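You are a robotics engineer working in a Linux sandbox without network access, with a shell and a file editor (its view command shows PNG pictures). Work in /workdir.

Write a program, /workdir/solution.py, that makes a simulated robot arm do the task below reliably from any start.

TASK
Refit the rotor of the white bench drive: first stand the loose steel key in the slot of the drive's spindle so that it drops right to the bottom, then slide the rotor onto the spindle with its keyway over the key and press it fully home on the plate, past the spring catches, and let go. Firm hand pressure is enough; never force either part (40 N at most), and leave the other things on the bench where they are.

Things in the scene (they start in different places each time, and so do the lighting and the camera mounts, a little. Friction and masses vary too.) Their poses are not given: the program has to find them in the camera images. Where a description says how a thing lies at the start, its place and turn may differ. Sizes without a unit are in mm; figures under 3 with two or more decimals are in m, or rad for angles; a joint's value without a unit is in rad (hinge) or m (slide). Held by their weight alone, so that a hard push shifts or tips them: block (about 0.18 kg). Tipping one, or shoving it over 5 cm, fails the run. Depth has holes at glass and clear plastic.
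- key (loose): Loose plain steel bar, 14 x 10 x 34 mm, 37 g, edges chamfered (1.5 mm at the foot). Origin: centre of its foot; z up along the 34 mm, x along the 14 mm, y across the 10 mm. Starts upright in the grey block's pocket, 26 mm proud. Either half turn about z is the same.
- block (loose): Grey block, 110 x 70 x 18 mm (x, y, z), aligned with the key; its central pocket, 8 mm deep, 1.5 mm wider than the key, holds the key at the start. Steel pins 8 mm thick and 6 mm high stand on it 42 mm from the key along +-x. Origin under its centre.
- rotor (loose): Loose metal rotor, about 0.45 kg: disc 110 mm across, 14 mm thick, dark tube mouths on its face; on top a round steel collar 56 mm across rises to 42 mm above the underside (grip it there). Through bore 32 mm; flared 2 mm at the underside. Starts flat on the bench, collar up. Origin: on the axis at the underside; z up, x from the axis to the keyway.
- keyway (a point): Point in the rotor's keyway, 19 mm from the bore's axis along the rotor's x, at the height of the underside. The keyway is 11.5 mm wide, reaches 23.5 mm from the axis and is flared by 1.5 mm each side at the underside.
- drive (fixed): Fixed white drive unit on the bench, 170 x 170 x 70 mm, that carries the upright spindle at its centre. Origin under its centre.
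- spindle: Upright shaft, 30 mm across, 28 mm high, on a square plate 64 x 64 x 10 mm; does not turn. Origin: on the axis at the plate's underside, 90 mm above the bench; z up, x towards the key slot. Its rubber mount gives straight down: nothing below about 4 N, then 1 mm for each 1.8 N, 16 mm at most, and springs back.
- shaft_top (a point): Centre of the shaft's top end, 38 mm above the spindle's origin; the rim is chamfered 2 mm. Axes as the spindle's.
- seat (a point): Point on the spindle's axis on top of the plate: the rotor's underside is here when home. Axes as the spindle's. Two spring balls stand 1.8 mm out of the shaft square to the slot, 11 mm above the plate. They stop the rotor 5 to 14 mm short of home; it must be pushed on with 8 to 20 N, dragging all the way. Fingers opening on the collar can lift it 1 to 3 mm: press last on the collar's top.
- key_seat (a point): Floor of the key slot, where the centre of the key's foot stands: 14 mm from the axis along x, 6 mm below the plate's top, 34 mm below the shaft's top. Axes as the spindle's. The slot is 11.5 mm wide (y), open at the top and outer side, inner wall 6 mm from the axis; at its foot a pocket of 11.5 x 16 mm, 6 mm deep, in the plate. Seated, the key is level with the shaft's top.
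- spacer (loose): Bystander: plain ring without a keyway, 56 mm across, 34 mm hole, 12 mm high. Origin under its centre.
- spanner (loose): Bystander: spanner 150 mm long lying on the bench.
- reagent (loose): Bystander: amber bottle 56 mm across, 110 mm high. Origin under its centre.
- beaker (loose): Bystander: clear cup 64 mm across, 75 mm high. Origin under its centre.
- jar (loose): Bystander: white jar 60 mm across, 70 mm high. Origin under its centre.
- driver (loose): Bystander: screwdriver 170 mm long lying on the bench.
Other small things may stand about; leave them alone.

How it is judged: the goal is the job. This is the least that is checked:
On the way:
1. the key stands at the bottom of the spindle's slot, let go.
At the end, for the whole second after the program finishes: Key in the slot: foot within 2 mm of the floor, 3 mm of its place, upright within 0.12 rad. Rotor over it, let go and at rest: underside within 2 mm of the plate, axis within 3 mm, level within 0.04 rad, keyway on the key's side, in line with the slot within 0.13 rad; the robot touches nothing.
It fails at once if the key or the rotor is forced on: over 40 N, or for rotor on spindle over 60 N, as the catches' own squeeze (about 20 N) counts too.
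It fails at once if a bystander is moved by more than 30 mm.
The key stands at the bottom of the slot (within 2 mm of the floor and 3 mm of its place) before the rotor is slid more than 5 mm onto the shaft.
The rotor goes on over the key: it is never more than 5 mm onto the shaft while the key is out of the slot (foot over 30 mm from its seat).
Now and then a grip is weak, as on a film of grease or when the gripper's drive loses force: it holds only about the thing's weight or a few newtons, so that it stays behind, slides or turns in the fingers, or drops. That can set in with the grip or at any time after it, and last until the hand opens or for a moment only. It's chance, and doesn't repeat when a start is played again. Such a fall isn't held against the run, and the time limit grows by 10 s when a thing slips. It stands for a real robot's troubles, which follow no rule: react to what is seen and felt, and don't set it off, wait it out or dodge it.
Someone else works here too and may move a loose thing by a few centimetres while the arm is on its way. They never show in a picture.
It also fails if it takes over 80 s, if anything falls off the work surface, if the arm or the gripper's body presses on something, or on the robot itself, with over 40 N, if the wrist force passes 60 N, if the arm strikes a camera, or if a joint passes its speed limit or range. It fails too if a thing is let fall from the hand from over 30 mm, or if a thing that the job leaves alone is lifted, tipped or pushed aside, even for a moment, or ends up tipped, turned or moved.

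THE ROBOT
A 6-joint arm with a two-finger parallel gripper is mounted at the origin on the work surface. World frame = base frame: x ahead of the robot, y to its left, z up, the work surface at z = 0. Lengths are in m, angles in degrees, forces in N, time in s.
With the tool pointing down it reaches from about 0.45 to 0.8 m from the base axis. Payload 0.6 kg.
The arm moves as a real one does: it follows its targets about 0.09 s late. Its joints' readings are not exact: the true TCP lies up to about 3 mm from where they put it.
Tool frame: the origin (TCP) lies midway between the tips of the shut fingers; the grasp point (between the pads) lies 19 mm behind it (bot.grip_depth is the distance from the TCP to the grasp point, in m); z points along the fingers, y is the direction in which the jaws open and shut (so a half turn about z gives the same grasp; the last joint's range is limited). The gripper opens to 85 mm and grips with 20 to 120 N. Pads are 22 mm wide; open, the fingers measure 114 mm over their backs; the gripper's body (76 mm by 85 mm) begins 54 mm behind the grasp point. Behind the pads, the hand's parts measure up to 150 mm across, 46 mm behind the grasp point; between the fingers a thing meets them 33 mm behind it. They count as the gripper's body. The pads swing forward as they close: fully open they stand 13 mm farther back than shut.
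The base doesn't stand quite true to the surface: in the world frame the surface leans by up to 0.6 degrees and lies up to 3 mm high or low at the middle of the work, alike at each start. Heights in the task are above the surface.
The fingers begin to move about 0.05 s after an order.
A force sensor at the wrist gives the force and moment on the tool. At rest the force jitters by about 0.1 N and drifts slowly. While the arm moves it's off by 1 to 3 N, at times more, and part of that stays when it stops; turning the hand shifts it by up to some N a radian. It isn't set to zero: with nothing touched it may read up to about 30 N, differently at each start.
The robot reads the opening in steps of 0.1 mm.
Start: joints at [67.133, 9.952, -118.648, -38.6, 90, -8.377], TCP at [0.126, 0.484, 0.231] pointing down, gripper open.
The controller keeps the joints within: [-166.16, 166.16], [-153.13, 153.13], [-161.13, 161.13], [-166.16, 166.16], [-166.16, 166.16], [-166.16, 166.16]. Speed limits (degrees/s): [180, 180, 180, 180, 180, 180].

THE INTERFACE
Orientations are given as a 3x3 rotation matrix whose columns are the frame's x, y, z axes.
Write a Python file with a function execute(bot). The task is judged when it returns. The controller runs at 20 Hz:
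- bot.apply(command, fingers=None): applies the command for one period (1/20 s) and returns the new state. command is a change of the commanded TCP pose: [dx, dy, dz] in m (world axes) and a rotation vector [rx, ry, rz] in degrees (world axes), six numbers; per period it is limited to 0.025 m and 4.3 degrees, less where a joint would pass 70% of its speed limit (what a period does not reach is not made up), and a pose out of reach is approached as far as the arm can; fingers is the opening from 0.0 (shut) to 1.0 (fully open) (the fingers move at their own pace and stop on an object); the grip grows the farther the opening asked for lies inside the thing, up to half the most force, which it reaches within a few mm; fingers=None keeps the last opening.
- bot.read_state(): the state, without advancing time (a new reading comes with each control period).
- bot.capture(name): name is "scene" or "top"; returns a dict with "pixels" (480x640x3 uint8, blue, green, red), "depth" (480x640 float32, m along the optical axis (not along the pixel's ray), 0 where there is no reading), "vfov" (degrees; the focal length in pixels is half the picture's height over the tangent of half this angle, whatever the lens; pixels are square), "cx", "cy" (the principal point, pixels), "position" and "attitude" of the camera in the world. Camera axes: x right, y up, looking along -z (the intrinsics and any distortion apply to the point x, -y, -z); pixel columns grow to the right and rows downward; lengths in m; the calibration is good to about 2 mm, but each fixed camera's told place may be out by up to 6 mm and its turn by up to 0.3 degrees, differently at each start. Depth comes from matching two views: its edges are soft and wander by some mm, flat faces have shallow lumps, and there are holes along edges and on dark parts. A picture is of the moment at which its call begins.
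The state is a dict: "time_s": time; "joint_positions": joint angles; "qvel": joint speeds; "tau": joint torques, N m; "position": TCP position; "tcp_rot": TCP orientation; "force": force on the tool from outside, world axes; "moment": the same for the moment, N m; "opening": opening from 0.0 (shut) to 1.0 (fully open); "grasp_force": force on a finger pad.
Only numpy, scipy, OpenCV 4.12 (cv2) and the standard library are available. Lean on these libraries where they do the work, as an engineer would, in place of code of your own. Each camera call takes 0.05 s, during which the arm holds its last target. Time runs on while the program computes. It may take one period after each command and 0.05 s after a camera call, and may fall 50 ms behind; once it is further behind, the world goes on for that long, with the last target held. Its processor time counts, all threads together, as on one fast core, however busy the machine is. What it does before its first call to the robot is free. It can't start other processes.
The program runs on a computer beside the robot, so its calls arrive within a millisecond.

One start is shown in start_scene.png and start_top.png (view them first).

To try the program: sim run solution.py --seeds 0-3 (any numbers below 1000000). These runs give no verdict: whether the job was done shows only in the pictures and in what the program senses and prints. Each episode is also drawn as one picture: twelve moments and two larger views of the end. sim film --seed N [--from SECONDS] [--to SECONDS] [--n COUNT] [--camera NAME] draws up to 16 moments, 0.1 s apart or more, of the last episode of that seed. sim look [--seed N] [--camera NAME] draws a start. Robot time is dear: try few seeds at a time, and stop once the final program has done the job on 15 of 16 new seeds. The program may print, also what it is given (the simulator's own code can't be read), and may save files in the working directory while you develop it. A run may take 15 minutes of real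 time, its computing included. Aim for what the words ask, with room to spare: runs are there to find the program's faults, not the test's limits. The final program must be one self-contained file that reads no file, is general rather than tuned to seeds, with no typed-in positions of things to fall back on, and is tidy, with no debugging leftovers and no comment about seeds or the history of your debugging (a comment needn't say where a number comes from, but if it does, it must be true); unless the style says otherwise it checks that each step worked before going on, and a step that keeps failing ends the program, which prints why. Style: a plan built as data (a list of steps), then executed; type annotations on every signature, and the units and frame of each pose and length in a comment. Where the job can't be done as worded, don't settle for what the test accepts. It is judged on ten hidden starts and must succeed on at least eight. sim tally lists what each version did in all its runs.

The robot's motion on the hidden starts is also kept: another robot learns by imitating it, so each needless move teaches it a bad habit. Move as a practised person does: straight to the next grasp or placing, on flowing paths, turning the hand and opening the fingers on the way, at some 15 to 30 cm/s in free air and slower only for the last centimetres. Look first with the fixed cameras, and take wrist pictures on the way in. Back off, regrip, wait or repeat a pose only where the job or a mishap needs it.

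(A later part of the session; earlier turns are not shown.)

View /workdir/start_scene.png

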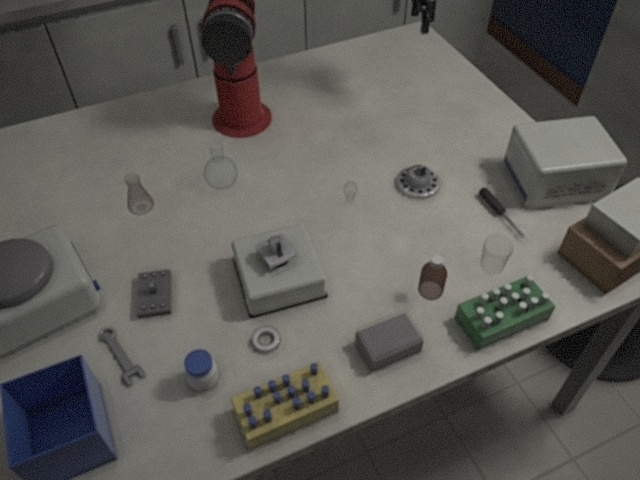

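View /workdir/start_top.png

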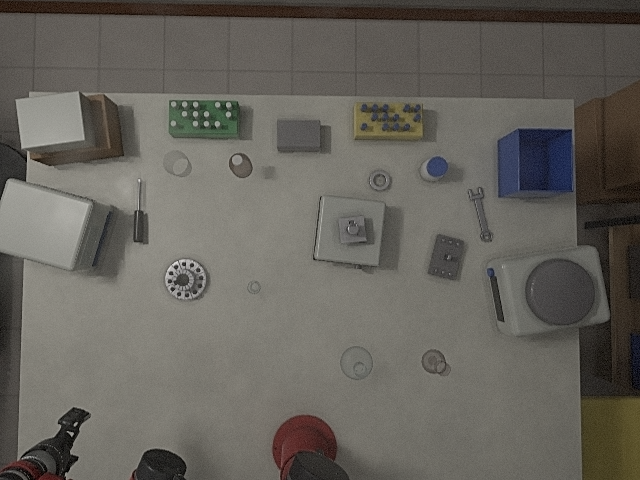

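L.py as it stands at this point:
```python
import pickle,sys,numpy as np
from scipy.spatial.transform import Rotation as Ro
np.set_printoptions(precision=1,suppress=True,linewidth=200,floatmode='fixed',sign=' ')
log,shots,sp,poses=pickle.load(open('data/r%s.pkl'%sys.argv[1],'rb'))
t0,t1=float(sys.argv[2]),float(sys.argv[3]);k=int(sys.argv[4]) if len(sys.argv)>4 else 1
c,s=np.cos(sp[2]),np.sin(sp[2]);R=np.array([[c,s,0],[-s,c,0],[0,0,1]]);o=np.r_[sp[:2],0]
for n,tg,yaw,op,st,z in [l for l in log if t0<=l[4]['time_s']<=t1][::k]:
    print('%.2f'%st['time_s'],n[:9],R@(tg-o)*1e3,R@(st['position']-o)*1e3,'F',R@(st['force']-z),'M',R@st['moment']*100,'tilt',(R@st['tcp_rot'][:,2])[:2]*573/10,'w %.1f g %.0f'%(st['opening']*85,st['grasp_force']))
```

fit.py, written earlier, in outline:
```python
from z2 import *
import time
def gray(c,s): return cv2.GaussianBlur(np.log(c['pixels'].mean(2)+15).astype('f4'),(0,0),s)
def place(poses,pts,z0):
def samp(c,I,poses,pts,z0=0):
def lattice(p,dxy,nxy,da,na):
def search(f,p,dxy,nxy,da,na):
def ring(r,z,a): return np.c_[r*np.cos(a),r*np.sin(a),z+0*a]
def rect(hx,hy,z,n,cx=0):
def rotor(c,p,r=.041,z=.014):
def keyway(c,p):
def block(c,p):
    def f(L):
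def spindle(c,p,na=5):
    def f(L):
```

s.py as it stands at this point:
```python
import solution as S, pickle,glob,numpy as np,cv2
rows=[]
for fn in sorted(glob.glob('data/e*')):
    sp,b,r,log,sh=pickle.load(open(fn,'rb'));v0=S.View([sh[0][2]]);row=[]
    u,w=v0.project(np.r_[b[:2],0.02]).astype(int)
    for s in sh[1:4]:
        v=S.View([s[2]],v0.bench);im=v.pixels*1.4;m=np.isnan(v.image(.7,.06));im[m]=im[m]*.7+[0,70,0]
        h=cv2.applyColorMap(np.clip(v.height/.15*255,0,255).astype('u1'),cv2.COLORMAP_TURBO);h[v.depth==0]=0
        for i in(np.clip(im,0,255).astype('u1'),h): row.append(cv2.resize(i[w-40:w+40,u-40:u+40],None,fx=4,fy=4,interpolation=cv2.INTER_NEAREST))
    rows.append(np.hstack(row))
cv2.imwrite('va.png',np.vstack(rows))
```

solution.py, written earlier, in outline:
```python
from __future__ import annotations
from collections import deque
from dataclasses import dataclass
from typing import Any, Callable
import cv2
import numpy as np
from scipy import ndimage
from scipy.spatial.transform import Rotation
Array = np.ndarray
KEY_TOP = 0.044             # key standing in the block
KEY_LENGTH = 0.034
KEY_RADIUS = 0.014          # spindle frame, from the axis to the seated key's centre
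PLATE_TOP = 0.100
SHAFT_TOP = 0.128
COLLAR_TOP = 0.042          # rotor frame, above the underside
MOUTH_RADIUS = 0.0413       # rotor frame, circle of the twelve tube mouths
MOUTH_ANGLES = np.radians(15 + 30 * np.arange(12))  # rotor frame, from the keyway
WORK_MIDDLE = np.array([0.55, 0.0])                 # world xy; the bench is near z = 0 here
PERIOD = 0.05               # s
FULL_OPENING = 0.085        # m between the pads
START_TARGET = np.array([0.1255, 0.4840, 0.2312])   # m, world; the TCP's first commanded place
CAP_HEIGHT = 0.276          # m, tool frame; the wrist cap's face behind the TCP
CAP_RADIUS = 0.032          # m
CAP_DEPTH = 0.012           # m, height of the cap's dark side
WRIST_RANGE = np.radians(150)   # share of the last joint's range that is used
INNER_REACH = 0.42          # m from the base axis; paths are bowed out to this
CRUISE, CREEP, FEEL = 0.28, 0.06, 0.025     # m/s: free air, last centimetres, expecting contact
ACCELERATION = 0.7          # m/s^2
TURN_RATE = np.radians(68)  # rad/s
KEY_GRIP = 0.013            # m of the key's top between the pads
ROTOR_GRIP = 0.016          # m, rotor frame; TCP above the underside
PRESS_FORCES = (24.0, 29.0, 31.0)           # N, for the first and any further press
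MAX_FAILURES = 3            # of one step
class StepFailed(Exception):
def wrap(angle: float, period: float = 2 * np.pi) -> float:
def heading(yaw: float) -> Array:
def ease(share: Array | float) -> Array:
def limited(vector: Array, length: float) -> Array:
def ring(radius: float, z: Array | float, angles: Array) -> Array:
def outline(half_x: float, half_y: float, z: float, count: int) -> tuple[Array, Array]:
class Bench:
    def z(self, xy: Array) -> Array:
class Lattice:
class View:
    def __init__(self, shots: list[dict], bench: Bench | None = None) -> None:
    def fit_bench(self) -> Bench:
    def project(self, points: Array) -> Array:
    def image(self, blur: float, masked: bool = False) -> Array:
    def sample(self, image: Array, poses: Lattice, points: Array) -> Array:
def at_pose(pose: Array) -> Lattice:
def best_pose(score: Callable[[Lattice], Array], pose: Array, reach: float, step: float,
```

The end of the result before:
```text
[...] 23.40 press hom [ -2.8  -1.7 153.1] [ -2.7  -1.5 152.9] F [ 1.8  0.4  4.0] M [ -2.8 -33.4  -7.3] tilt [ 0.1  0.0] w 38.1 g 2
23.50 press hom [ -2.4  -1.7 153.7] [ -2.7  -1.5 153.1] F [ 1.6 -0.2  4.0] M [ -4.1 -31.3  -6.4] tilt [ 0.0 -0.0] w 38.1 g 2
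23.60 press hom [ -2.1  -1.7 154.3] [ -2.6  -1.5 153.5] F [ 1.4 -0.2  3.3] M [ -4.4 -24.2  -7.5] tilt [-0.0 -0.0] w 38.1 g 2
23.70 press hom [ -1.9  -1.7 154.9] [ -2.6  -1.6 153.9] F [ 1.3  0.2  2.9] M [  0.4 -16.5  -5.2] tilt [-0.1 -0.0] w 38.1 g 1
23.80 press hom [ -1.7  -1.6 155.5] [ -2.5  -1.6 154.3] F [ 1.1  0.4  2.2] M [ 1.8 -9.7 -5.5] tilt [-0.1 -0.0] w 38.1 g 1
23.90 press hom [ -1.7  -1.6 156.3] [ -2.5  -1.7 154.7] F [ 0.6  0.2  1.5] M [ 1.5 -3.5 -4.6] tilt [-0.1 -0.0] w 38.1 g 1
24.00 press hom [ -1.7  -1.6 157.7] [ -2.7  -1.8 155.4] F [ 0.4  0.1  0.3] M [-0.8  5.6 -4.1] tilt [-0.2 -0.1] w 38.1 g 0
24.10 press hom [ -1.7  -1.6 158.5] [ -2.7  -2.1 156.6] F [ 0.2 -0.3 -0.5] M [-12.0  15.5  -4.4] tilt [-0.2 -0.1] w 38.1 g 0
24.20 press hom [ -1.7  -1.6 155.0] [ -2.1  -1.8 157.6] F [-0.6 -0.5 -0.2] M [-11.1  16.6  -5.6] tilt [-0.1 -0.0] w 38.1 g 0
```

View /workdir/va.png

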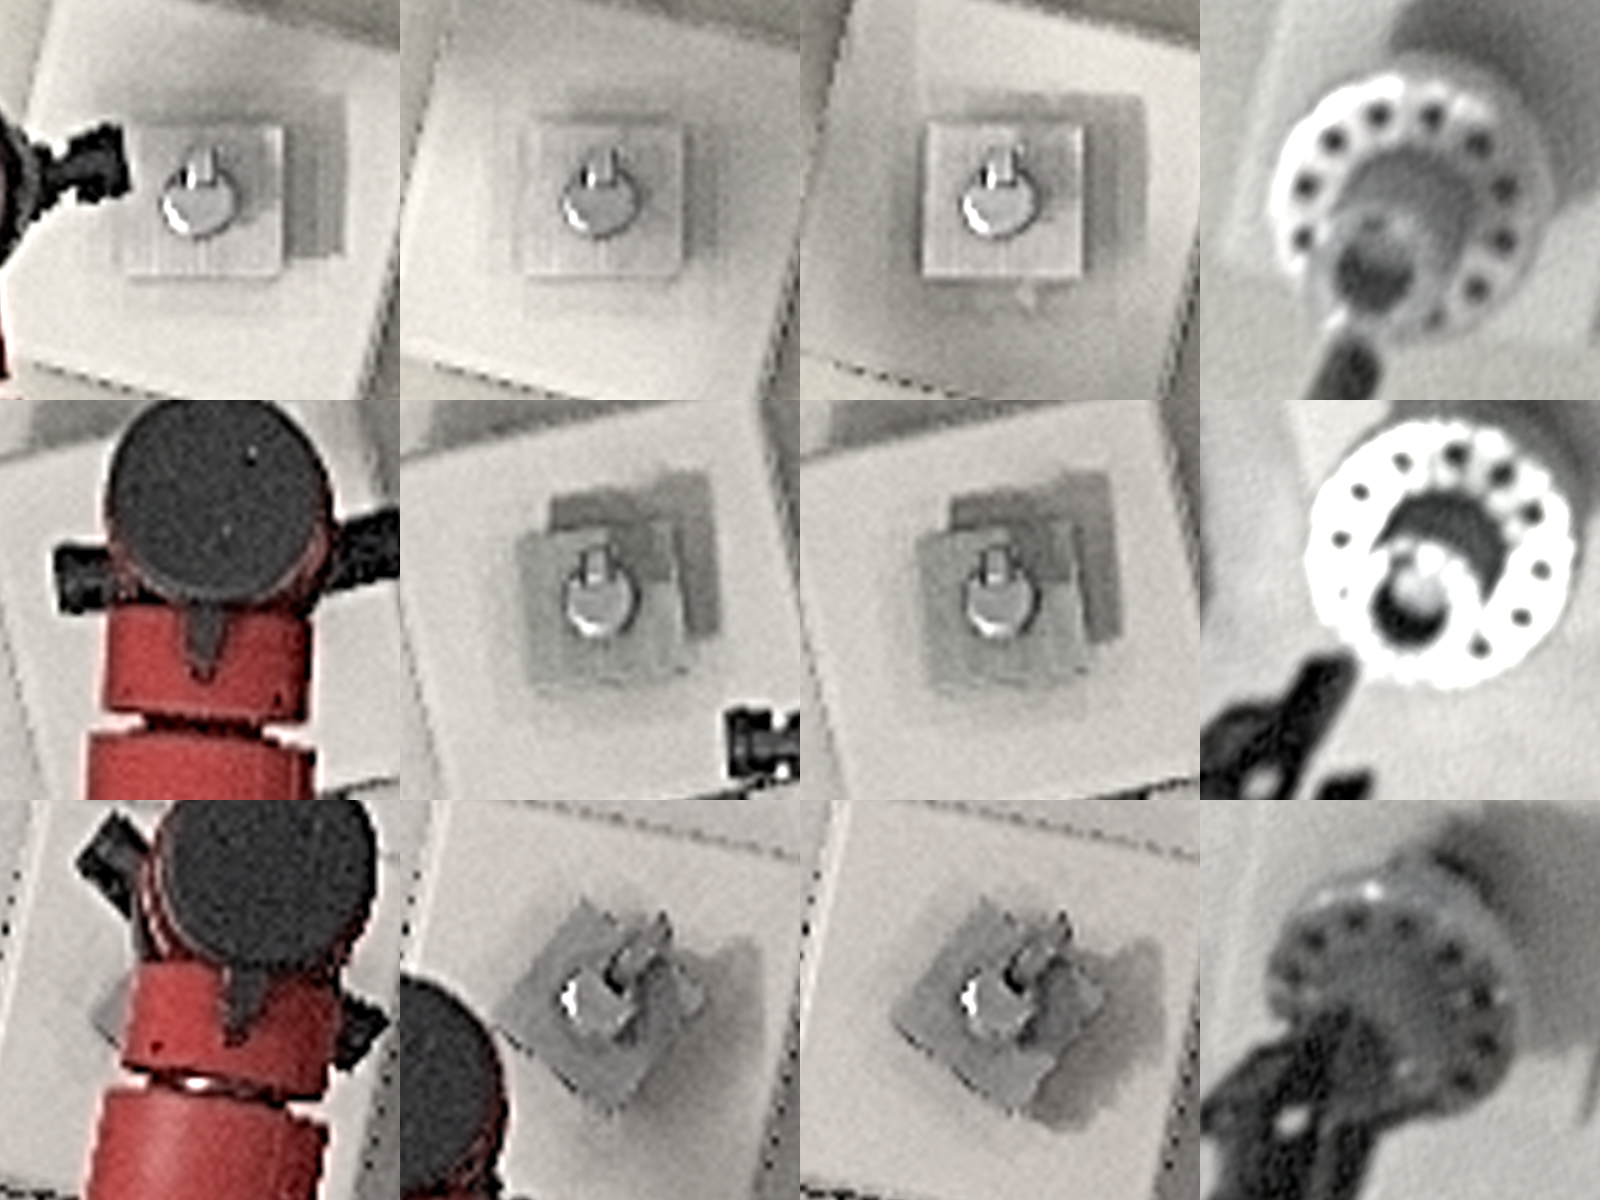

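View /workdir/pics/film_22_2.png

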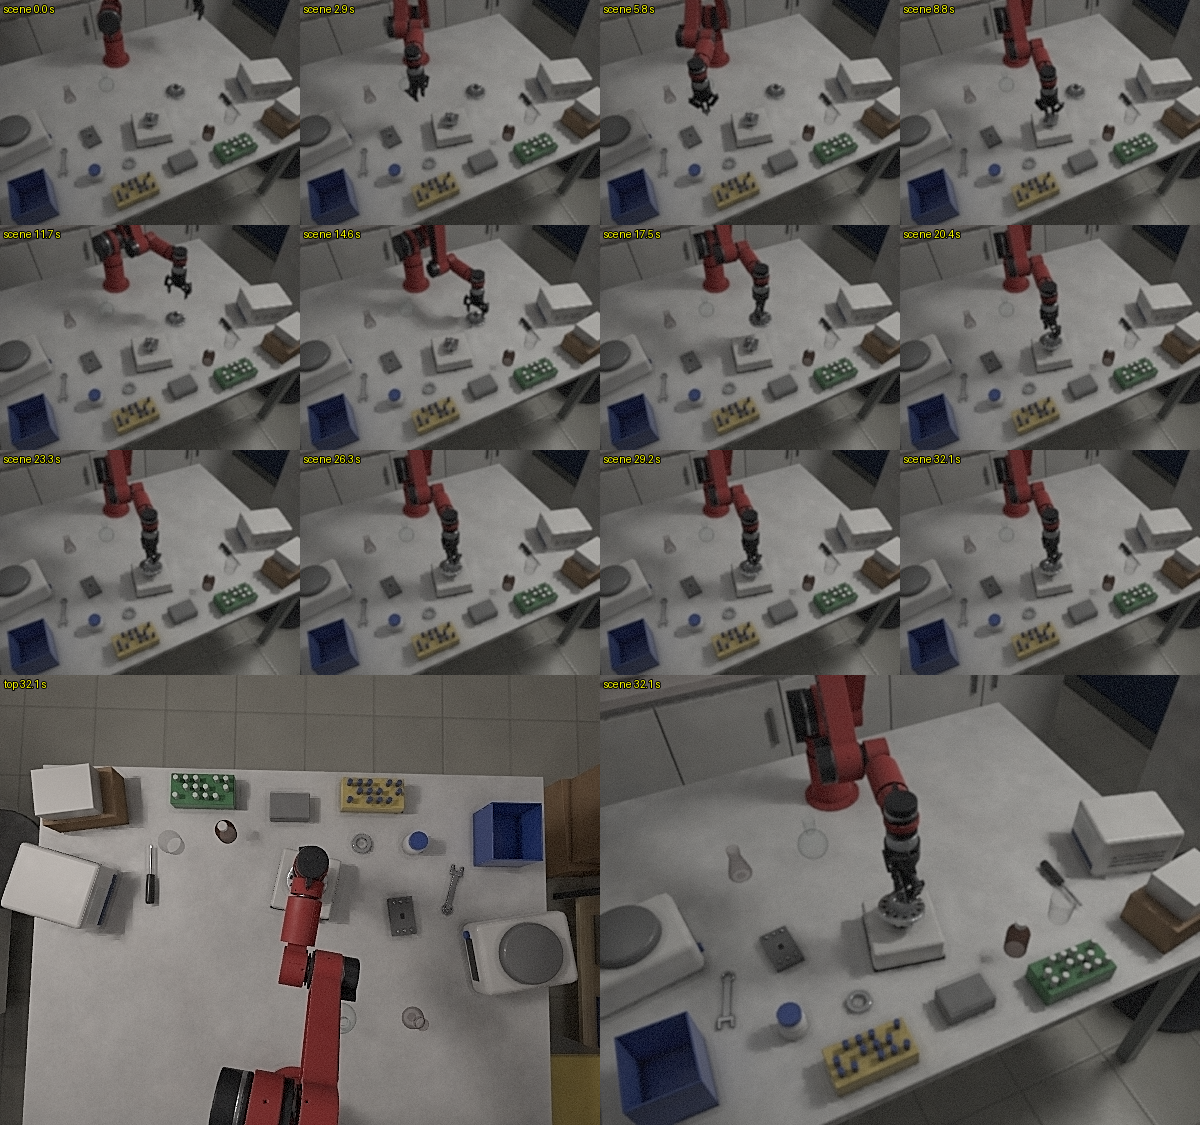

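```bash
cd /workdir; python3 L.py 11879 7.2 9.2 2; python3 L.py 27882 5.4 7.3 2;echo; python3 L.py 11879 16.1 20.9 3;echo; python3 L.py 27882 13.4 18.3 3;echo;  python3 L.py 27882 2.1 3.4 1
```

```bash
cd /workdir; cat > s.py <<'E'
import solution as S, pickle,glob,numpy as np,cv2
from fit import draw,ring
np.set_printoptions(precision=4,suppress=True)
rows=[]
for t in('11879','27882','40534'):
    log,shots,sp,poses=pickle.load(open('data/r%s.pkl'%t,'rb'));v0=S.View([shots[0][2]]);row=[]
    for n,st,c in shots[2:-2]:
        v=S.View([c],v0.bench);o=S.cap_offset(v,st);print(n,st['time_s'],st['position'],o)
        if n=='enter the slot':
            p=st['position']-.276*st['tcp_rot'][:,2];c=dict(c);c['pixels']=c['pixels'].astype('f4')
            row.append(draw(c,np.r_[p[:2]+o,0],p[2],.055,[ring(.032,p[2],np.linspace(0,6.28,24))]))
    rows.append(np.hstack((row*3)[:4]))
cv2.imwrite('va.png',np.vstack(rows))
E
python3 s.py
```

View /workdir/va.png

```text
7.20 enter the [ 11.8  -0.3 152.6] [ 12.2  -0.7 154.7] F [-0.1  0.1 -0.3] M [ 13.8 -11.9  -3.0] tilt [ 0.1  0.0] w 8.0 g 60
7.30 enter the [ 11.8  -0.3 150.1] [ 12.2  -0.5 152.6] F [ 0.2 -0.1 -0.1] M [ 12.4 -11.9  -2.4] tilt [ 0.1  0.0] w 8.0 g 60
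7.40 enter the [ 11.8  -0.3 147.6] [ 11.9  -0.4 149.8] F [ 0.0 -0.0  0.2] M [ 13.7 -11.9  -1.7] tilt [ 0.0  0.0] w 8.0 g 60
7.50 enter the [ 11.8  -0.3 145.1] [ 11.9  -0.5 147.3] F [-0.0 -0.8  0.7] M [ -2.4 -10.6  -1.7] tilt [ 0.0 -0.0] w 8.0 g 60
7.60 enter the [ 11.8  -0.4 142.6] [ 12.5  -1.2 145.3] F [-0.0 -2.5  1.8] M [-41.9 -10.0  -1.0] tilt [ 0.1 -0.2] w 8.0 g 60
7.70 enter the [ 11.8  -1.2 140.1] [ 12.0  -1.5 142.3] F [ 0.1 -3.1  0.3] M [-57.7 -13.9  -1.0] tilt [ 0.0 -0.2] w 8.0 g 60
7.80 enter the [ 11.8  -2.0 137.6] [ 11.9  -1.6 139.7] F [ 0.4 -2.1  0.4] M [-41.1 -14.1  -1.6] tilt [ 0.0 -0.1] w 8.0 g 60
7.90 enter the [ 11.1  -2.5 135.1] [ 11.6  -1.7 137.1] F [ 0.2 -1.0  0.3] M [-15.8 -14.5  -0.6] tilt [-0.0  0.0] w 8.0 g 60
8.00 enter the [ 10.2  -2.5 132.6] [ 10.9  -1.8 134.6] F [-0.1 -0.6 -0.0] M [  0.4 -13.0  -1.7] tilt [-0.0  0.1] w 8.0 g 60
8.10 enter the [  9.3  -2.5 130.1] [ 10.0  -1.9 132.1] F [ 0.4 -0.1  0.2] M [  5.0 -14.0  -1.0] tilt [-0.0  0.1] w 8.0 g 60
8.20 enter the [  8.4  -2.5 127.6] [  9.6  -1.9 130.2] F [-2.7 -0.3  4.3] M [ 5.8 51.9 -5.3] tilt [ 0.1  0.1] w 8.0 g 62
8.30 enter the [  7.9  -2.6 128.4] [  9.5  -1.9 129.2] F [ 0.2  0.3  5.3] M [16.5 -5.9 -2.7] tilt [ 0.2  0.1] w 8.0 g 63
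8.40 enter the [  7.9  -2.6 129.4] [  9.5  -1.9 129.6] F [ 0.7  0.5  4.9] M [ 24.6 -22.1  -2.0] tilt [ 0.3  0.1] w 8.0 g 63
8.50 enter the [  8.1  -2.5 130.1] [  9.4  -2.0 130.5] F [ 3.7  1.2  3.4] M [ 33.4 -80.6   0.0] tilt [ 0.2  0.1] w 8.0 g 62
8.60 enter the [  9.2  -2.2 130.7] [  8.8  -2.1 130.6] F [ 3.0  0.9  3.3] M [ 30.0 -70.0  -1.0] tilt [ 0.1  0.1] w 8.0 g 62
8.70 enter the [  9.8  -2.0 131.3] [  8.9  -2.1 130.4] F [ 0.8  1.1  3.6] M [ 33.0 -20.7  -4.0] tilt [-0.1  0.1] w 8.0 g 62
8.80 enter the [  9.9  -1.9 131.9] [  8.9  -2.1 130.6] F [ 1.0  1.1  1.4] M [ 36.5 -30.6  -1.8] tilt [-0.2  0.0] w 8.0 g 61
8.90 enter the [ 10.7  -1.9 132.9] [  8.8  -2.5 130.8] F [ 0.6 -0.1 -0.6] M [ 12.1 -27.1  -3.2] tilt [-0.3 -0.0] w 8.0 g 60
9.00 drop the  [ 10.7  -1.9 132.9] [  9.5  -2.4 131.8] F [ 0.1 -0.2 -0.0] M [ 10.3 -13.8  -2.7] tilt [-0.2 -0.0] w 8.0 g 60
9.10 drop the  [ 10.7  -1.9 132.9] [ 10.1  -2.3 132.4] F [-0.1  0.1  0.1] M [ 12.3 -12.4  -2.6] tilt [-0.1 -0.0] w 12.5 g 0
9.20 drop the  [ 10.7  -1.9 132.9] [ 10.3  -2.2 132.6] F [ 0.0 -0.2  0.0] M [ 12.2 -11.0  -1.9] tilt [-0.1 -0.0] w 17.0 g 0
5.40 enter the [ 21.5  -6.7 147.6] [ 21.7  -6.5 149.9] F [-0.1 -0.3 -0.2] M [ -4.5   6.6 -13.2] tilt [ 0.0  0.0] w 8.0 g 59
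5.50 enter the [ 21.5  -6.7 145.1] [ 21.6  -6.7 147.2] F [ 0.0 -0.7  0.3] M [-13.7   6.6 -12.8] tilt [ 0.0 -0.0] w 8.0 g 59
5.60 enter the [ 21.5  -6.7 142.6] [ 21.7  -7.0 144.9] F [ 0.1 -0.4  0.1] M [-20.0   5.5 -13.2] tilt [ 0.0 -0.0] w 8.0 g 59
5.70 enter the [ 21.5  -6.7 140.1] [ 21.7  -7.1 142.3] F [ 0.1 -1.0 -0.0] M [-25.3   7.6 -12.9] tilt [ 0.0 -0.0] w 8.0 g 59
5.80 enter the [ 21.5  -6.7 137.6] [ 21.7  -7.2 139.8] F [ 0.2 -1.2  0.4] M [-30.2   6.6 -13.6] tilt [ 0.0 -0.0] w 8.0 g 59
5.90 enter the [ 20.7  -6.9 135.1] [ 21.5  -7.3 137.4] F [ 0.2 -1.3  0.4] M [-37.1   4.1 -13.7] tilt [ 0.0 -0.1] w 8.0 g 59
6.00 enter the [ 19.8  -7.0 132.6] [ 20.7  -7.4 134.9] F [-0.4 -2.1  0.6] M [-40.7   2.9 -11.6] tilt [ 0.0 -0.1] w 8.0 g 59
6.10 enter the [ 19.0  -7.4 130.1] [ 19.7  -7.5 132.3] F [ 0.1 -1.4  0.7] M [-38.4   4.3 -12.1] tilt [ 0.0 -0.1] w 8.0 g 59
6.20 enter the [ 18.1  -7.6 127.6] [ 19.3  -7.7 130.4] F [-2.3 -0.5  4.6] M [-24.2  60.3 -15.1] tilt [ 0.1 -0.0] w 8.0 g 62
6.30 enter the [ 17.6  -7.7 128.5] [ 19.2  -7.7 129.4] F [ 0.3 -0.7  5.2] M [-23.7   8.9 -14.0] tilt [ 0.2 -0.0] w 8.0 g 62
6.40 enter the [ 17.6  -7.7 129.4] [ 19.2  -7.7 129.8] F [ 0.8 -0.5  5.1] M [-20.6  -6.6 -13.7] tilt [ 0.2 -0.0] w 8.0 g 62
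6.50 enter the [ 17.8  -7.8 130.1] [ 19.1  -7.7 130.6] F [ 3.2 -0.9  3.8] M [-24.8 -53.6 -11.4] tilt [ 0.2  0.0] w 8.0 g 61
6.60 enter the [ 18.9  -8.1 130.7] [ 18.7  -7.7 130.7] F [ 3.9 -0.6  3.7] M [-23.3 -65.2  -9.9] tilt [ 0.1  0.0] w 8.0 g 61
6.70 enter the [ 19.8  -8.2 131.3] [ 18.8  -7.7 130.6] F [ 0.9 -0.4  3.8] M [-13.7  -9.0 -12.5] tilt [-0.0  0.1] w 8.0 g 61
6.80 enter the [ 19.8  -8.2 131.9] [ 18.8  -7.7 130.6] F [-0.7  0.1  3.5] M [ -8.9  25.7 -14.7] tilt [-0.2  0.1] w 8.0 g 61
6.90 enter the [ 19.8  -8.2 132.5] [ 18.8  -7.7 130.8] F [ 0.4 -0.0  1.1] M [ -6.6  -2.6 -11.5] tilt [-0.2  0.1] w 8.0 g 60
7.00 enter the [ 20.6  -8.2 133.5] [ 18.5  -7.7 130.8] F [ 0.1  0.1 -0.2] M [ -5.4   7.4 -12.6] tilt [-0.3  0.1] w 8.0 g 59
7.10 drop the  [ 20.6  -8.2 133.5] [ 19.6  -8.0 132.2] F [ 0.1  0.1  0.1] M [ -2.9   6.0 -12.6] tilt [-0.2  0.1] w 8.0 g 59
7.20 drop the  [ 20.6  -8.2 133.5] [ 20.2  -8.1 133.0] F [-0.0 -0.0  0.3] M [ -3.9   6.4 -14.1] tilt [-0.1  0.0] w 12.5 g 0
7.30 drop the  [ 20.6  -8.2 133.5] [ 20.3  -8.1 133.2] F [-0.1 -0.1  0.0] M [ -4.1   6.7 -12.2] tilt [-0.1  0.0] w 17.0 g 0

16.10 thread th [ -4.2  -2.5 148.8] [ -4.0  -2.5 151.4] F [ 0.4 -0.0  0.6] M [34.8 -6.6  5.9] tilt [ 0.1  0.0] w 53.8 g 64
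16.25 thread th [ -4.2  -2.5 145.1] [ -4.2  -2.6 147.2] F [ 0.0 -0.4  0.2] M [35.1 -6.4  5.9] tilt [-0.0  0.0] w 53.8 g 64
16.40 thread th [ -4.2  -2.5 141.3] [ -4.1  -2.6 143.5] F [-0.6 -0.5  0.4] M [32.7 -5.5  5.6] tilt [ 0.0 -0.0] w 53.8 g 64
16.55 thread th [ -4.2  -2.5 137.6] [ -4.1  -2.6 139.7] F [-0.3  0.2  0.3] M [34.2 -5.7  6.1] tilt [ 0.0 -0.0] w 53.8 g 64
16.70 thread th [ -4.2  -2.5 133.8] [ -4.1  -2.6 135.9] F [-0.3  0.1  0.2] M [35.2 -5.3  6.2] tilt [ 0.0 -0.0] w 53.8 g 64
16.85 thread th [ -4.2  -2.5 130.1] [ -4.1  -2.6 132.2] F [-0.1 -0.0  0.6] M [33.7 -6.5  6.6] tilt [ 0.0 -0.0] w 53.8 g 64
17.00 thread th [ -4.3  -2.7 126.3] [ -3.3  -2.9 129.4] F [-1.9 -1.4  5.2] M [  8.1  32.9   6.5] tilt [ 0.2 -0.1] w 53.8 g 64
17.15 release t [ -4.8  -3.0 123.8] [ -3.2  -2.9 126.2] F [-1.6 -1.0  7.6] M [ 15.5  23.5   6.3] tilt [ 0.3 -0.1] w 53.8 g 65
17.30 release t [ -4.8  -3.0 123.8] [ -4.4  -2.6 124.1] F [-0.7 -0.7  4.5] M [31.2 -3.8  6.7] tilt [ 0.1  0.0] w 59.3 g 0
17.45 release t [ -4.8  -3.0 123.8] [ -4.6  -2.5 124.1] F [-0.3  0.0  4.7] M [35.2 -4.2  6.8] tilt [ 0.0  0.1] w 66.0 g 0
17.60 release t [ -4.3  -3.0 133.6] [ -6.4  -2.7 124.7] F [-0.6 -0.0  2.7] M [36.0 -1.5  7.3] tilt [-0.3  0.0] w 66.0 g 0
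17.75 release t [ -3.5  -3.0 151.6] [ -4.9  -2.7 140.7] F [-0.2 -0.1  4.4] M [36.2 -6.1  7.1] tilt [-0.2  0.0] w 66.0 g 0
17.90 release t [ -3.1  -2.9 161.3] [ -3.3  -2.7 157.9] F [-0.0  0.5  5.2] M [35.1 -5.3  5.8] tilt [ 0.1  0.0] w 66.0 g 0
18.05 release t [ -3.1  -2.9 161.3] [ -3.5  -2.8 161.2] F [-0.1 -0.1  4.6] M [36.4 -5.7  7.4] tilt [-0.0  0.0] w 55.5 g 0
18.20 press hom [ -3.1  -2.9 159.6] [ -3.5  -2.9 161.2] F [-0.0 -0.3 -0.4] M [35.6 -5.3  6.2] tilt [-0.0  0.0] w 38.7 g 0
18.35 press hom [ -3.1  -2.9 154.3] [ -2.5  -2.9 157.8] F [ 0.3 -0.3  0.1] M [36.0 -5.6  6.1] tilt [ 0.1  0.0] w 38.1 g 0
18.50 press hom [ -3.1  -2.9 149.1] [ -3.1  -2.9 151.8] F [-0.3 -0.5 -0.3] M [35.9 -5.7  4.9] tilt [-0.0  0.0] w 38.1 g 0
18.65 press hom [ -3.1  -2.9 143.8] [ -3.0  -2.9 146.7] F [-0.2  0.1 -0.8] M [36.2 -6.0  6.2] tilt [-0.0  0.0] w 38.1 g 0
18.80 press hom [ -3.1  -2.9 138.6] [ -2.8  -3.0 141.7] F [-0.9  0.0  1.3] M [ 31.9   4.3   5.5] tilt [ 0.0 -0.0] w 38.1 g 1
18.95 press hom [ -4.0  -3.0 133.3] [ -2.1  -3.0 137.6] F [-4.5  0.1  8.3] M [ 24.8  80.8   2.8] tilt [ 0.2 -0.0] w 37.9 g 4
19.10 press hom [ -6.5  -3.2 128.1] [ -2.1  -3.0 134.3] F [-4.2 -0.3 14.2] M [ 41.7  92.5   5.3] tilt [ 0.6 -0.0] w 38.1 g 7
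19.25 press hom [ -8.5  -3.3 122.8] [ -2.1  -3.0 131.3] F [-4.1  0.3 19.7] M [ 68.1  94.4   6.6] tilt [ 1.0  0.0] w 38.1 g 10
19.40 press hom [-10.1  -3.2 121.0] [ -2.2  -2.9 129.3] F [-2.2 -0.4 22.5] M [ 71.2  66.7   7.7] tilt [ 1.3  0.1] w 38.1 g 11
19.55 press hom [-10.3  -3.3 120.4] [ -2.2  -2.9 128.7] F [-1.1 -0.0 23.4] M [ 78.3  50.9   8.4] tilt [ 1.5  0.1] w 38.1 g 12
19.70 press hom [-10.4  -3.3 122.4] [ -2.2  -2.9 128.7] F [-1.1  0.1 23.4] M [ 76.7  54.8   8.4] tilt [ 1.5  0.1] w 38.1 g 12
19.85 press hom [ -9.7  -3.1 128.4] [ -2.6  -3.0 132.2] F [  3.9   0.2  16.9] M [ 76.1 -63.9  -0.7] tilt [ 1.4  0.1] w 38.1 g 9
20.00 press hom [ -7.5  -2.9 133.9] [ -3.1  -3.1 136.1] F [  5.2   0.6  10.0] M [ 62.7 -93.0   2.2] tilt [ 1.0  0.1] w 37.9 g 5
20.15 press hom [ -5.5  -2.7 136.8] [ -3.0  -3.1 138.2] F [ 2.4  0.3  6.9] M [ 51.0 -46.7   6.0] tilt [ 0.6  0.0] w 37.9 g 4
20.30 press hom [ -4.9  -2.6 138.6] [ -3.0  -3.1 139.2] F [ 1.2  0.6  5.0] M [ 45.1 -36.1   8.9] tilt [ 0.4  0.0] w 38.1 g 3
20.45 press hom [ -4.5  -2.5 139.6] [ -3.1  -3.1 140.1] F [ 2.8  0.2  3.5] M [ 36.4 -67.2  10.5] tilt [ 0.3  0.0] w 38.1 g 2
20.60 press hom [ -3.3  -2.6 140.5] [ -3.3  -3.2 140.3] F [ 2.4 -0.8  3.2] M [ 20.0 -53.4   8.8] tilt [ 0.1 -0.0] w 38.1 g 2
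20.75 press hom [ -2.8  -2.9 141.4] [ -3.3  -3.2 140.5] F [ 0.9 -0.9  2.8] M [ 17.6 -27.5   6.4] tilt [-0.1 -0.0] w 38.1 g 2
20.90 withdraw [ -2.7  -3.0 143.1] [ -3.3  -3.2 141.2] F [ 1.1 -0.9  1.4] M [ 18.1 -28.0   6.7] tilt [-0.1 -0.0] w 38.1 g 1

13.40 thread th [  5.5  -7.7 147.8] [  5.5  -7.7 150.0] F [ 0.0 -0.1 -0.1] M [-0.3 -3.8  3.9] tilt [-0.0  0.0] w 53.8 g 64
13.55 thread th [  5.5  -7.7 144.0] [  5.5  -7.7 146.0] F [ 0.1  0.1 -0.1] M [ 1.3 -1.2  3.4] tilt [-0.0  0.0] w 53.8 g 64
13.70 thread th [  5.5  -7.7 140.3] [  6.0  -8.0 142.9] F [ 0.9 -0.4 -0.5] M [-10.1 -24.9   4.0] tilt [ 0.1 -0.0] w 53.8 g 64
13.85 thread th [  5.8  -7.8 136.5] [  6.1  -8.0 139.1] F [ 1.6 -0.2 -0.3] M [ -8.2 -31.1   3.4] tilt [ 0.1 -0.0] w 53.8 g 64
14.00 thread th [  6.1  -7.9 132.8] [  6.1  -8.1 134.9] F [ 1.3 -0.5  0.1] M [ -7.2 -24.6   2.2] tilt [ 0.0 -0.0] w 53.8 g 64
14.15 thread th [  6.2  -7.9 129.0] [  6.2  -8.1 131.1] F [ 0.9 -0.5  0.9] M [-12.6 -13.2   3.6] tilt [-0.0 -0.0] w 53.8 g 64
14.30 thread th [  6.2  -7.9 125.3] [  7.2  -8.2 128.6] F [-0.8  0.0  5.2] M [-0.3 18.3  3.2] tilt [ 0.2 -0.0] w 53.8 g 64
14.45 thread th [  6.2  -7.9 121.5] [  7.2  -8.1 124.7] F [ 0.0  0.3  4.4] M [ -2.1 -13.4   3.5] tilt [ 0.2 -0.0] w 53.8 g 64
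14.60 thread th [  6.3  -7.9 117.8] [  7.0  -8.0 120.5] F [ 2.0  0.1  3.7] M [ -4.2 -35.4   2.4] tilt [ 0.1 -0.0] w 53.8 g 64
14.75 release t [  6.5  -7.9 115.3] [  7.1  -8.0 116.9] F [-0.4 -0.1  7.1] M [  4.0  13.9   2.0] tilt [ 0.1 -0.0] w 54.5 g 35
14.90 release t [  6.5  -7.9 115.3] [  6.7  -8.0 115.5] F [ 0.4 -0.2  4.0] M [ 0.4 -3.2  2.9] tilt [ 0.0  0.0] w 59.3 g 0
15.05 release t [  6.5  -7.9 115.3] [  5.9  -7.9 114.5] F [ 0.0  0.2  3.7] M [ 1.1 -2.1  3.5] tilt [-0.1  0.0] w 66.0 g 0
15.20 release t [  6.7  -7.9 124.8] [  4.2  -7.6 115.0] F [-0.3 -0.4  1.4] M [ 0.9 -0.4  2.7] tilt [-0.4  0.1] w 66.0 g 0
15.35 release t [  6.9  -7.9 142.5] [  6.3  -7.9 132.2] F [ 0.7 -0.5  3.7] M [-0.1 -1.1  3.1] tilt [-0.1  0.0] w 66.0 g 0
15.50 release t [  7.0  -7.9 152.1] [  7.4  -8.1 149.3] F [ 0.2 -0.0  3.7] M [ 0.9 -0.9  1.8] tilt [ 0.1 -0.0] w 66.0 g 0
15.65 release t [  7.0  -7.9 152.1] [  7.0  -8.0 152.3] F [-0.1  0.1  2.9] M [ 1.7 -1.0  3.6] tilt [ 0.0  0.0] w 55.5 g 0
15.80 press hom [  7.0  -7.9 150.3] [  7.0  -8.0 152.4] F [ 0.3 -0.0 -0.0] M [-0.7 -2.2  2.6] tilt [ 0.0  0.0] w 38.7 g 0
15.95 press hom [  7.0  -7.9 145.1] [  7.5  -8.2 148.7] F [ 0.2 -0.4  0.4] M [ 0.3 -2.5  2.4] tilt [ 0.1 -0.0] w 38.1 g 0
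16.10 press hom [  7.0  -7.9 139.8] [  7.0  -8.1 142.6] F [-0.9 -0.2  1.8] M [  2.1  15.1   1.7] tilt [-0.0  0.0] w 38.1 g 1
16.25 press hom [  6.0  -7.8 134.6] [  7.6  -8.2 138.6] F [-4.6  0.7  7.6] M [  12.1  111.0    0.7] tilt [ 0.1 -0.0] w 38.1 g 4
16.40 press hom [  3.6  -7.4 129.3] [  7.6  -8.2 135.8] F [-4.0  0.3 13.0] M [   6.8  113.5    2.1] tilt [ 0.5 -0.1] w 38.1 g 7
16.55 press hom [  1.7  -7.3 124.1] [  7.5  -8.2 133.2] F [-4.1  0.6 17.8] M [   7.8  113.9    1.1] tilt [ 0.9 -0.2] w 38.1 g 9
16.70 press hom [ -0.2  -7.0 121.1] [  7.4  -8.2 130.5] F [-2.6  0.4 22.0] M [  6.7  92.1   1.6] tilt [ 1.3 -0.2] w 38.1 g 11
16.85 press hom [ -1.0  -6.9 119.3] [  7.4  -8.2 130.2] F [-1.4  0.1 23.3] M [  1.5  70.3   1.1] tilt [ 1.5 -0.3] w 38.1 g 12
17.00 press hom [ -1.0  -6.9 119.3] [  7.4  -8.2 129.6] F [-1.4  0.2 24.4] M [  2.0  73.0   2.8] tilt [ 1.6 -0.3] w 38.1 g 12
17.15 press hom [ -1.2  -6.9 123.3] [  7.3  -8.2 129.9] F [ 2.2 -0.0 22.1] M [-5.8  3.1  2.3] tilt [ 1.6 -0.3] w 38.1 g 11
17.30 press hom [  0.6  -7.1 129.3] [  6.9  -8.1 134.3] F [ 4.8 -0.5 15.1] M [ -8.9 -73.1   4.7] tilt [ 1.4 -0.2] w 37.9 g 8
17.45 press hom [  3.0  -7.4 134.4] [  6.8  -8.0 137.1] F [ 3.6 -0.2 10.6] M [ -9.8 -50.4   2.8] tilt [ 0.9 -0.2] w 37.9 g 5
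17.60 press hom [  4.5  -7.5 137.5] [  6.8  -8.0 139.0] F [ 2.4 -0.2  7.0] M [ -2.7 -30.9   1.7] tilt [ 0.6 -0.1] w 37.9 g 3
17.75 press hom [  5.3  -7.5 139.2] [  6.9  -8.0 140.0] F [ 2.0 -0.2  5.2] M [ -2.1 -25.8   2.9] tilt [ 0.4 -0.1] w 37.9 g 3
17.90 press hom [  5.9  -7.6 140.3] [  6.8  -8.0 140.5] F [ 2.8  0.0  3.6] M [ -5.1 -44.9   3.9] tilt [ 0.2 -0.0] w 37.9 g 2
18.05 press hom [  7.0  -7.6 141.2] [  6.8  -8.0 140.8] F [ 1.9 -0.5  3.5] M [-13.6 -36.9   2.8] tilt [ 0.1 -0.0] w 37.9 g 2
18.20 press hom [  7.3  -7.7 142.1] [  6.8  -8.0 141.1] F [ 0.6 -0.7  3.0] M [-16.5 -17.6   1.1] tilt [-0.1 -0.0] w 38.1 g 2

2.10 pick the  [-44.6 202.3  67.5] [-45.4 202.6  90.2] F [-0.3 -0.0  0.6] M [ -6.3   4.1 -13.5] tilt [ 0.0 -0.0] w 34.0 g 0
2.20 pick the  [-44.2 201.9  56.0] [-46.9 200.1  65.0] F [-1.7 -0.6 -5.3] M [-12.7  19.9 -12.8] tilt [-0.7 -0.2] w 34.0 g 0
2.25 pick the  [-44.0 201.6  50.5] [-45.1 201.0  59.7] F [ 0.3  0.9  0.1] M [  2.6   5.4 -12.2] tilt [-0.3 -0.1] w 34.0 g 0
2.30 pick the  [-43.9 201.5  46.7] [-43.0 201.0  54.3] F [ 1.2  0.5  1.2] M [ -2.6  -2.4 -12.6] tilt [-0.0 -0.0] w 34.0 g 0
2.35 pick the  [-43.9 201.5  43.7] [-44.5 200.2  47.3] F [-0.6 -0.1 -1.1] M [ -6.6   6.5 -12.2] tilt [-0.3 -0.1] w 34.0 g 0
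2.40 pick the  [-43.9 201.4  40.7] [-45.0 200.4  43.2] F [-1.3 -0.2 -0.7] M [ -2.9  10.0 -14.0] tilt [-0.4 -0.1] w 34.0 g 0
2.45 pick the  [-43.9 201.4  37.7] [-43.7 200.7  41.7] F [-0.5  0.1  0.5] M [ -1.9   4.7 -11.8] tilt [-0.1 -0.0] w 34.0 g 0
2.50 pick the  [-43.8 201.4  34.7] [-42.9 200.7  39.7] F [-0.0  0.1  0.6] M [ -4.3   3.1 -11.2] tilt [ 0.0 -0.0] w 34.0 g 0
2.55 pick the  [-43.8 201.4  32.4] [-43.0 200.8  36.9] F [-0.6  0.4 -0.1] M [ -3.7   5.9 -13.6] tilt [ 0.0 -0.0] w 34.0 g 0
2.60 pick the  [-43.8 201.4  31.1] [-43.5 200.7  33.9] F [-0.8  0.4 -0.3] M [ -4.4   7.0 -14.4] tilt [-0.0 -0.0] w 34.0 g 0
2.65 pick the  [-43.8 201.4  30.9] [-43.9 200.6  31.7] F [-0.5  0.2 -0.1] M [ -4.8   6.0 -12.9] tilt [-0.1 -0.0] w 34.0 g 0
2.70 pick the  [-43.8 201.4  30.9] [-44.0 200.7  30.7] F [-0.8  0.1 -0.3] M [ -4.6   6.4 -12.4] tilt [-0.1 -0.0] w 34.0 g 0
2.75 pick the  [-43.8 201.4  30.9] [-43.8 200.9  30.7] F [-0.5 -0.0  0.0] M [ -2.4   7.5 -13.5] tilt [-0.0 -0.0] w 30.1 g 0
2.80 pick the  [-43.8 201.4  30.9] [-43.4 201.1  31.2] F [-0.5  0.1  0.4] M [ -3.4   4.8 -11.2] tilt [ 0.0  0.0] w 25.9 g 0
2.85 pick the  [-43.8 201.4  30.9] [-43.3 201.2  31.2] F [-0.2  0.2  0.3] M [ -2.9   6.2 -12.5] tilt [ 0.0  0.0] w 21.5 g 0
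2.90 pick the  [-43.8 201.4  30.9] [-43.6 201.2  31.0] F [-0.8  0.1 -0.3] M [ -3.8   7.7 -12.0] tilt [ 0.0 -0.0] w 17.3 g 0
2.95 pick the  [-43.8 201.4  30.9] [-43.5 201.3  31.1] F [-0.7  0.4 -0.1] M [ -0.3   8.0 -13.9] tilt [ 0.0  0.0] w 13.1 g 0
3.00 pick the  [-43.8 201.4  30.9] [-43.4 201.5  31.3] F [-1.4  1.8  0.6] M [ 17.9   9.8 -13.2] tilt [ 0.0  0.1] w 9.2 g 25
3.05 pick the  [-43.8 201.4  30.9] [-43.3 201.5  31.4] F [-0.4 -0.0  0.3] M [ -3.7   5.5 -13.0] tilt [ 0.1  0.0] w 8.0 g 59
3.10 pick the  [-43.8 201.4  30.9] [-43.3 201.5  31.3] F [-0.7  0.2  1.2] M [ -4.6   4.7 -13.8] tilt [ 0.1  0.0] w 8.0 g 59
3.15 enter the [-43.8 201.4  32.2] [-43.3 201.5  31.3] F [ 0.4 -0.3  0.9] M [ -2.9   1.8 -13.0] tilt [ 0.1  0.0] w 8.0 g 59
3.20 enter the [-43.8 201.4  34.2] [-43.6 201.5  31.5] F [ 0.6 -0.1 -1.1] M [ -2.0   5.7 -12.6] tilt [ 0.0  0.0] w 8.0 g 59
3.25 enter the [-43.8 201.4  37.3] [-44.1 201.3  32.3] F [ 0.5 -0.1 -1.9] M [ -4.4   7.2 -13.0] tilt [-0.1 -0.0] w 8.0 g 59
3.30 enter the [-43.8 201.4  41.3] [-44.3 201.3  34.7] F [-0.2 -0.4 -1.5] M [ -2.2   7.8 -13.0] tilt [-0.1 -0.0] w 8.0 g 59
3.35 enter the [-43.8 201.4  47.1] [-44.1 201.3  38.3] F [-0.4 -0.9 -1.3] M [ -2.8   5.5 -12.3] tilt [-0.1 -0.0] w 8.0 g 59
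3.40 enter the [-43.8 201.4  54.6] [-44.3 201.3  43.1] F [ 0.3 -0.7 -1.2] M [ -4.1   5.6 -12.6] tilt [-0.1 -0.0] w 8.0 g 59
```

```text
pick the key 2.3 [0.4432 0.029  0.1875] [ 0.0072 -0.0021]
pick the key 2.75 [ 0.4777 -0.0866  0.1773] [0.0039 0.0009]
pick the key 3.2 [ 0.5044 -0.208   0.1622] [0.003 0.002]
pick the key 3.65 [ 0.5158 -0.292   0.0919] [0.003  0.0021]
enter the slot 5.35 [ 0.5169 -0.2809  0.1334] [0.0029 0.0021]
enter the slot 5.8 [ 0.5106 -0.179   0.1857] [0.0035 0.0016]
enter the slot 6.25 [ 0.503  -0.0528  0.1862] [0.0028 0.0014]
enter the slot 6.7 [0.4975 0.0518 0.1773] [ 0.0058 -0.001 ]
pick the rotor 10.3 [0.4838 0.1415 0.1601] [ 0.0064 -0.0006]
pick the rotor 10.75 [0.4662 0.2673 0.1564] [0.0043 0.0011]
pick the rotor 11.2 [0.456  0.3451 0.0931] [0.0046 0.0012]
pick the key 0.75 [0.2121 0.4296 0.2142] [-0.0056  0.0039]
pick the key 1.2 [0.32   0.3612 0.1934] [-0.0061  0.0041]
pick the key 1.65 [0.4267 0.295  0.1684] [-0.0065  0.0049]
pick the key 2.1 [0.4968 0.2509 0.0902] [-0.0079  0.0057]
enter the slot 3.8 [0.5024 0.2405 0.133 ] [-0.007   0.0055]
enter the slot 4.25 [0.5413 0.155  0.1856] [-0.0061  0.0058]
enter the slot 4.7 [0.5848 0.058  0.1758] [-0.0065  0.0062]
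pick the rotor 8.15 [0.5773 0.0316 0.1543] [-0.0074  0.0062]
pick the rotor 8.6 [ 0.5148 -0.0708  0.1615] [-0.0065  0.0064]
pick the rotor 9.05 [ 0.4496 -0.1783  0.1567] [-0.0063  0.0071]
pick the rotor 9.5 [ 0.4115 -0.2434  0.0924] [-0.0063  0.008 ]
pick the key 2.4 [ 0.4524 -0.0005  0.1862] [0.0012 0.0004]
pick the key 2.85 [ 0.4885 -0.1184  0.1759] [0.0021 0.0003]
pick the key 3.3 [ 0.5119 -0.2383  0.1597] [0.002  0.0001]
pick the key 3.75 [ 0.519  -0.3134  0.0852] [ 0.0021 -0.0009]
enter the slot 5.2 [ 0.5188 -0.3117  0.08  ] [ 0.0021 -0.0005]
enter the slot 5.65 [ 0.5406 -0.2552  0.1728] [ 0.0019 -0.0015]
enter the slot 6.1 [ 0.5833 -0.1376  0.1862] [ 0.0024 -0.0018]
enter the slot 6.55 [ 0.6174 -0.0409  0.1751] [ 0.0031 -0.0013]
pick the rotor 9.55 [ 0.6137 -0.0369  0.1496] [ 0.0032 -0.0014]
pick the rotor 10.0 [0.5461 0.047  0.1615] [ 0.0021 -0.0035]
pick the rotor 10.45 [0.4682 0.1458 0.1571] [0.0029 0.0005]
pick the rotor 10.9 [0.4226 0.2049 0.0933] [0.0026 0.0018]
look for the rotor 12.8 [0.3213 0.3807 0.2306] [0.003 0.001]
look for the rotor 12.85 [0.3209 0.382  0.2304] [0.0029 0.0011]
pick the rotor 13.3 [0.3388 0.3536 0.2188] [0.0024 0.0018]
pick the rotor 13.75 [0.3997 0.2529 0.1806] [0.002  0.0022]
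pick the rotor 14.2 [0.4377 0.1908 0.0905] [0.0025 0.0018]
```

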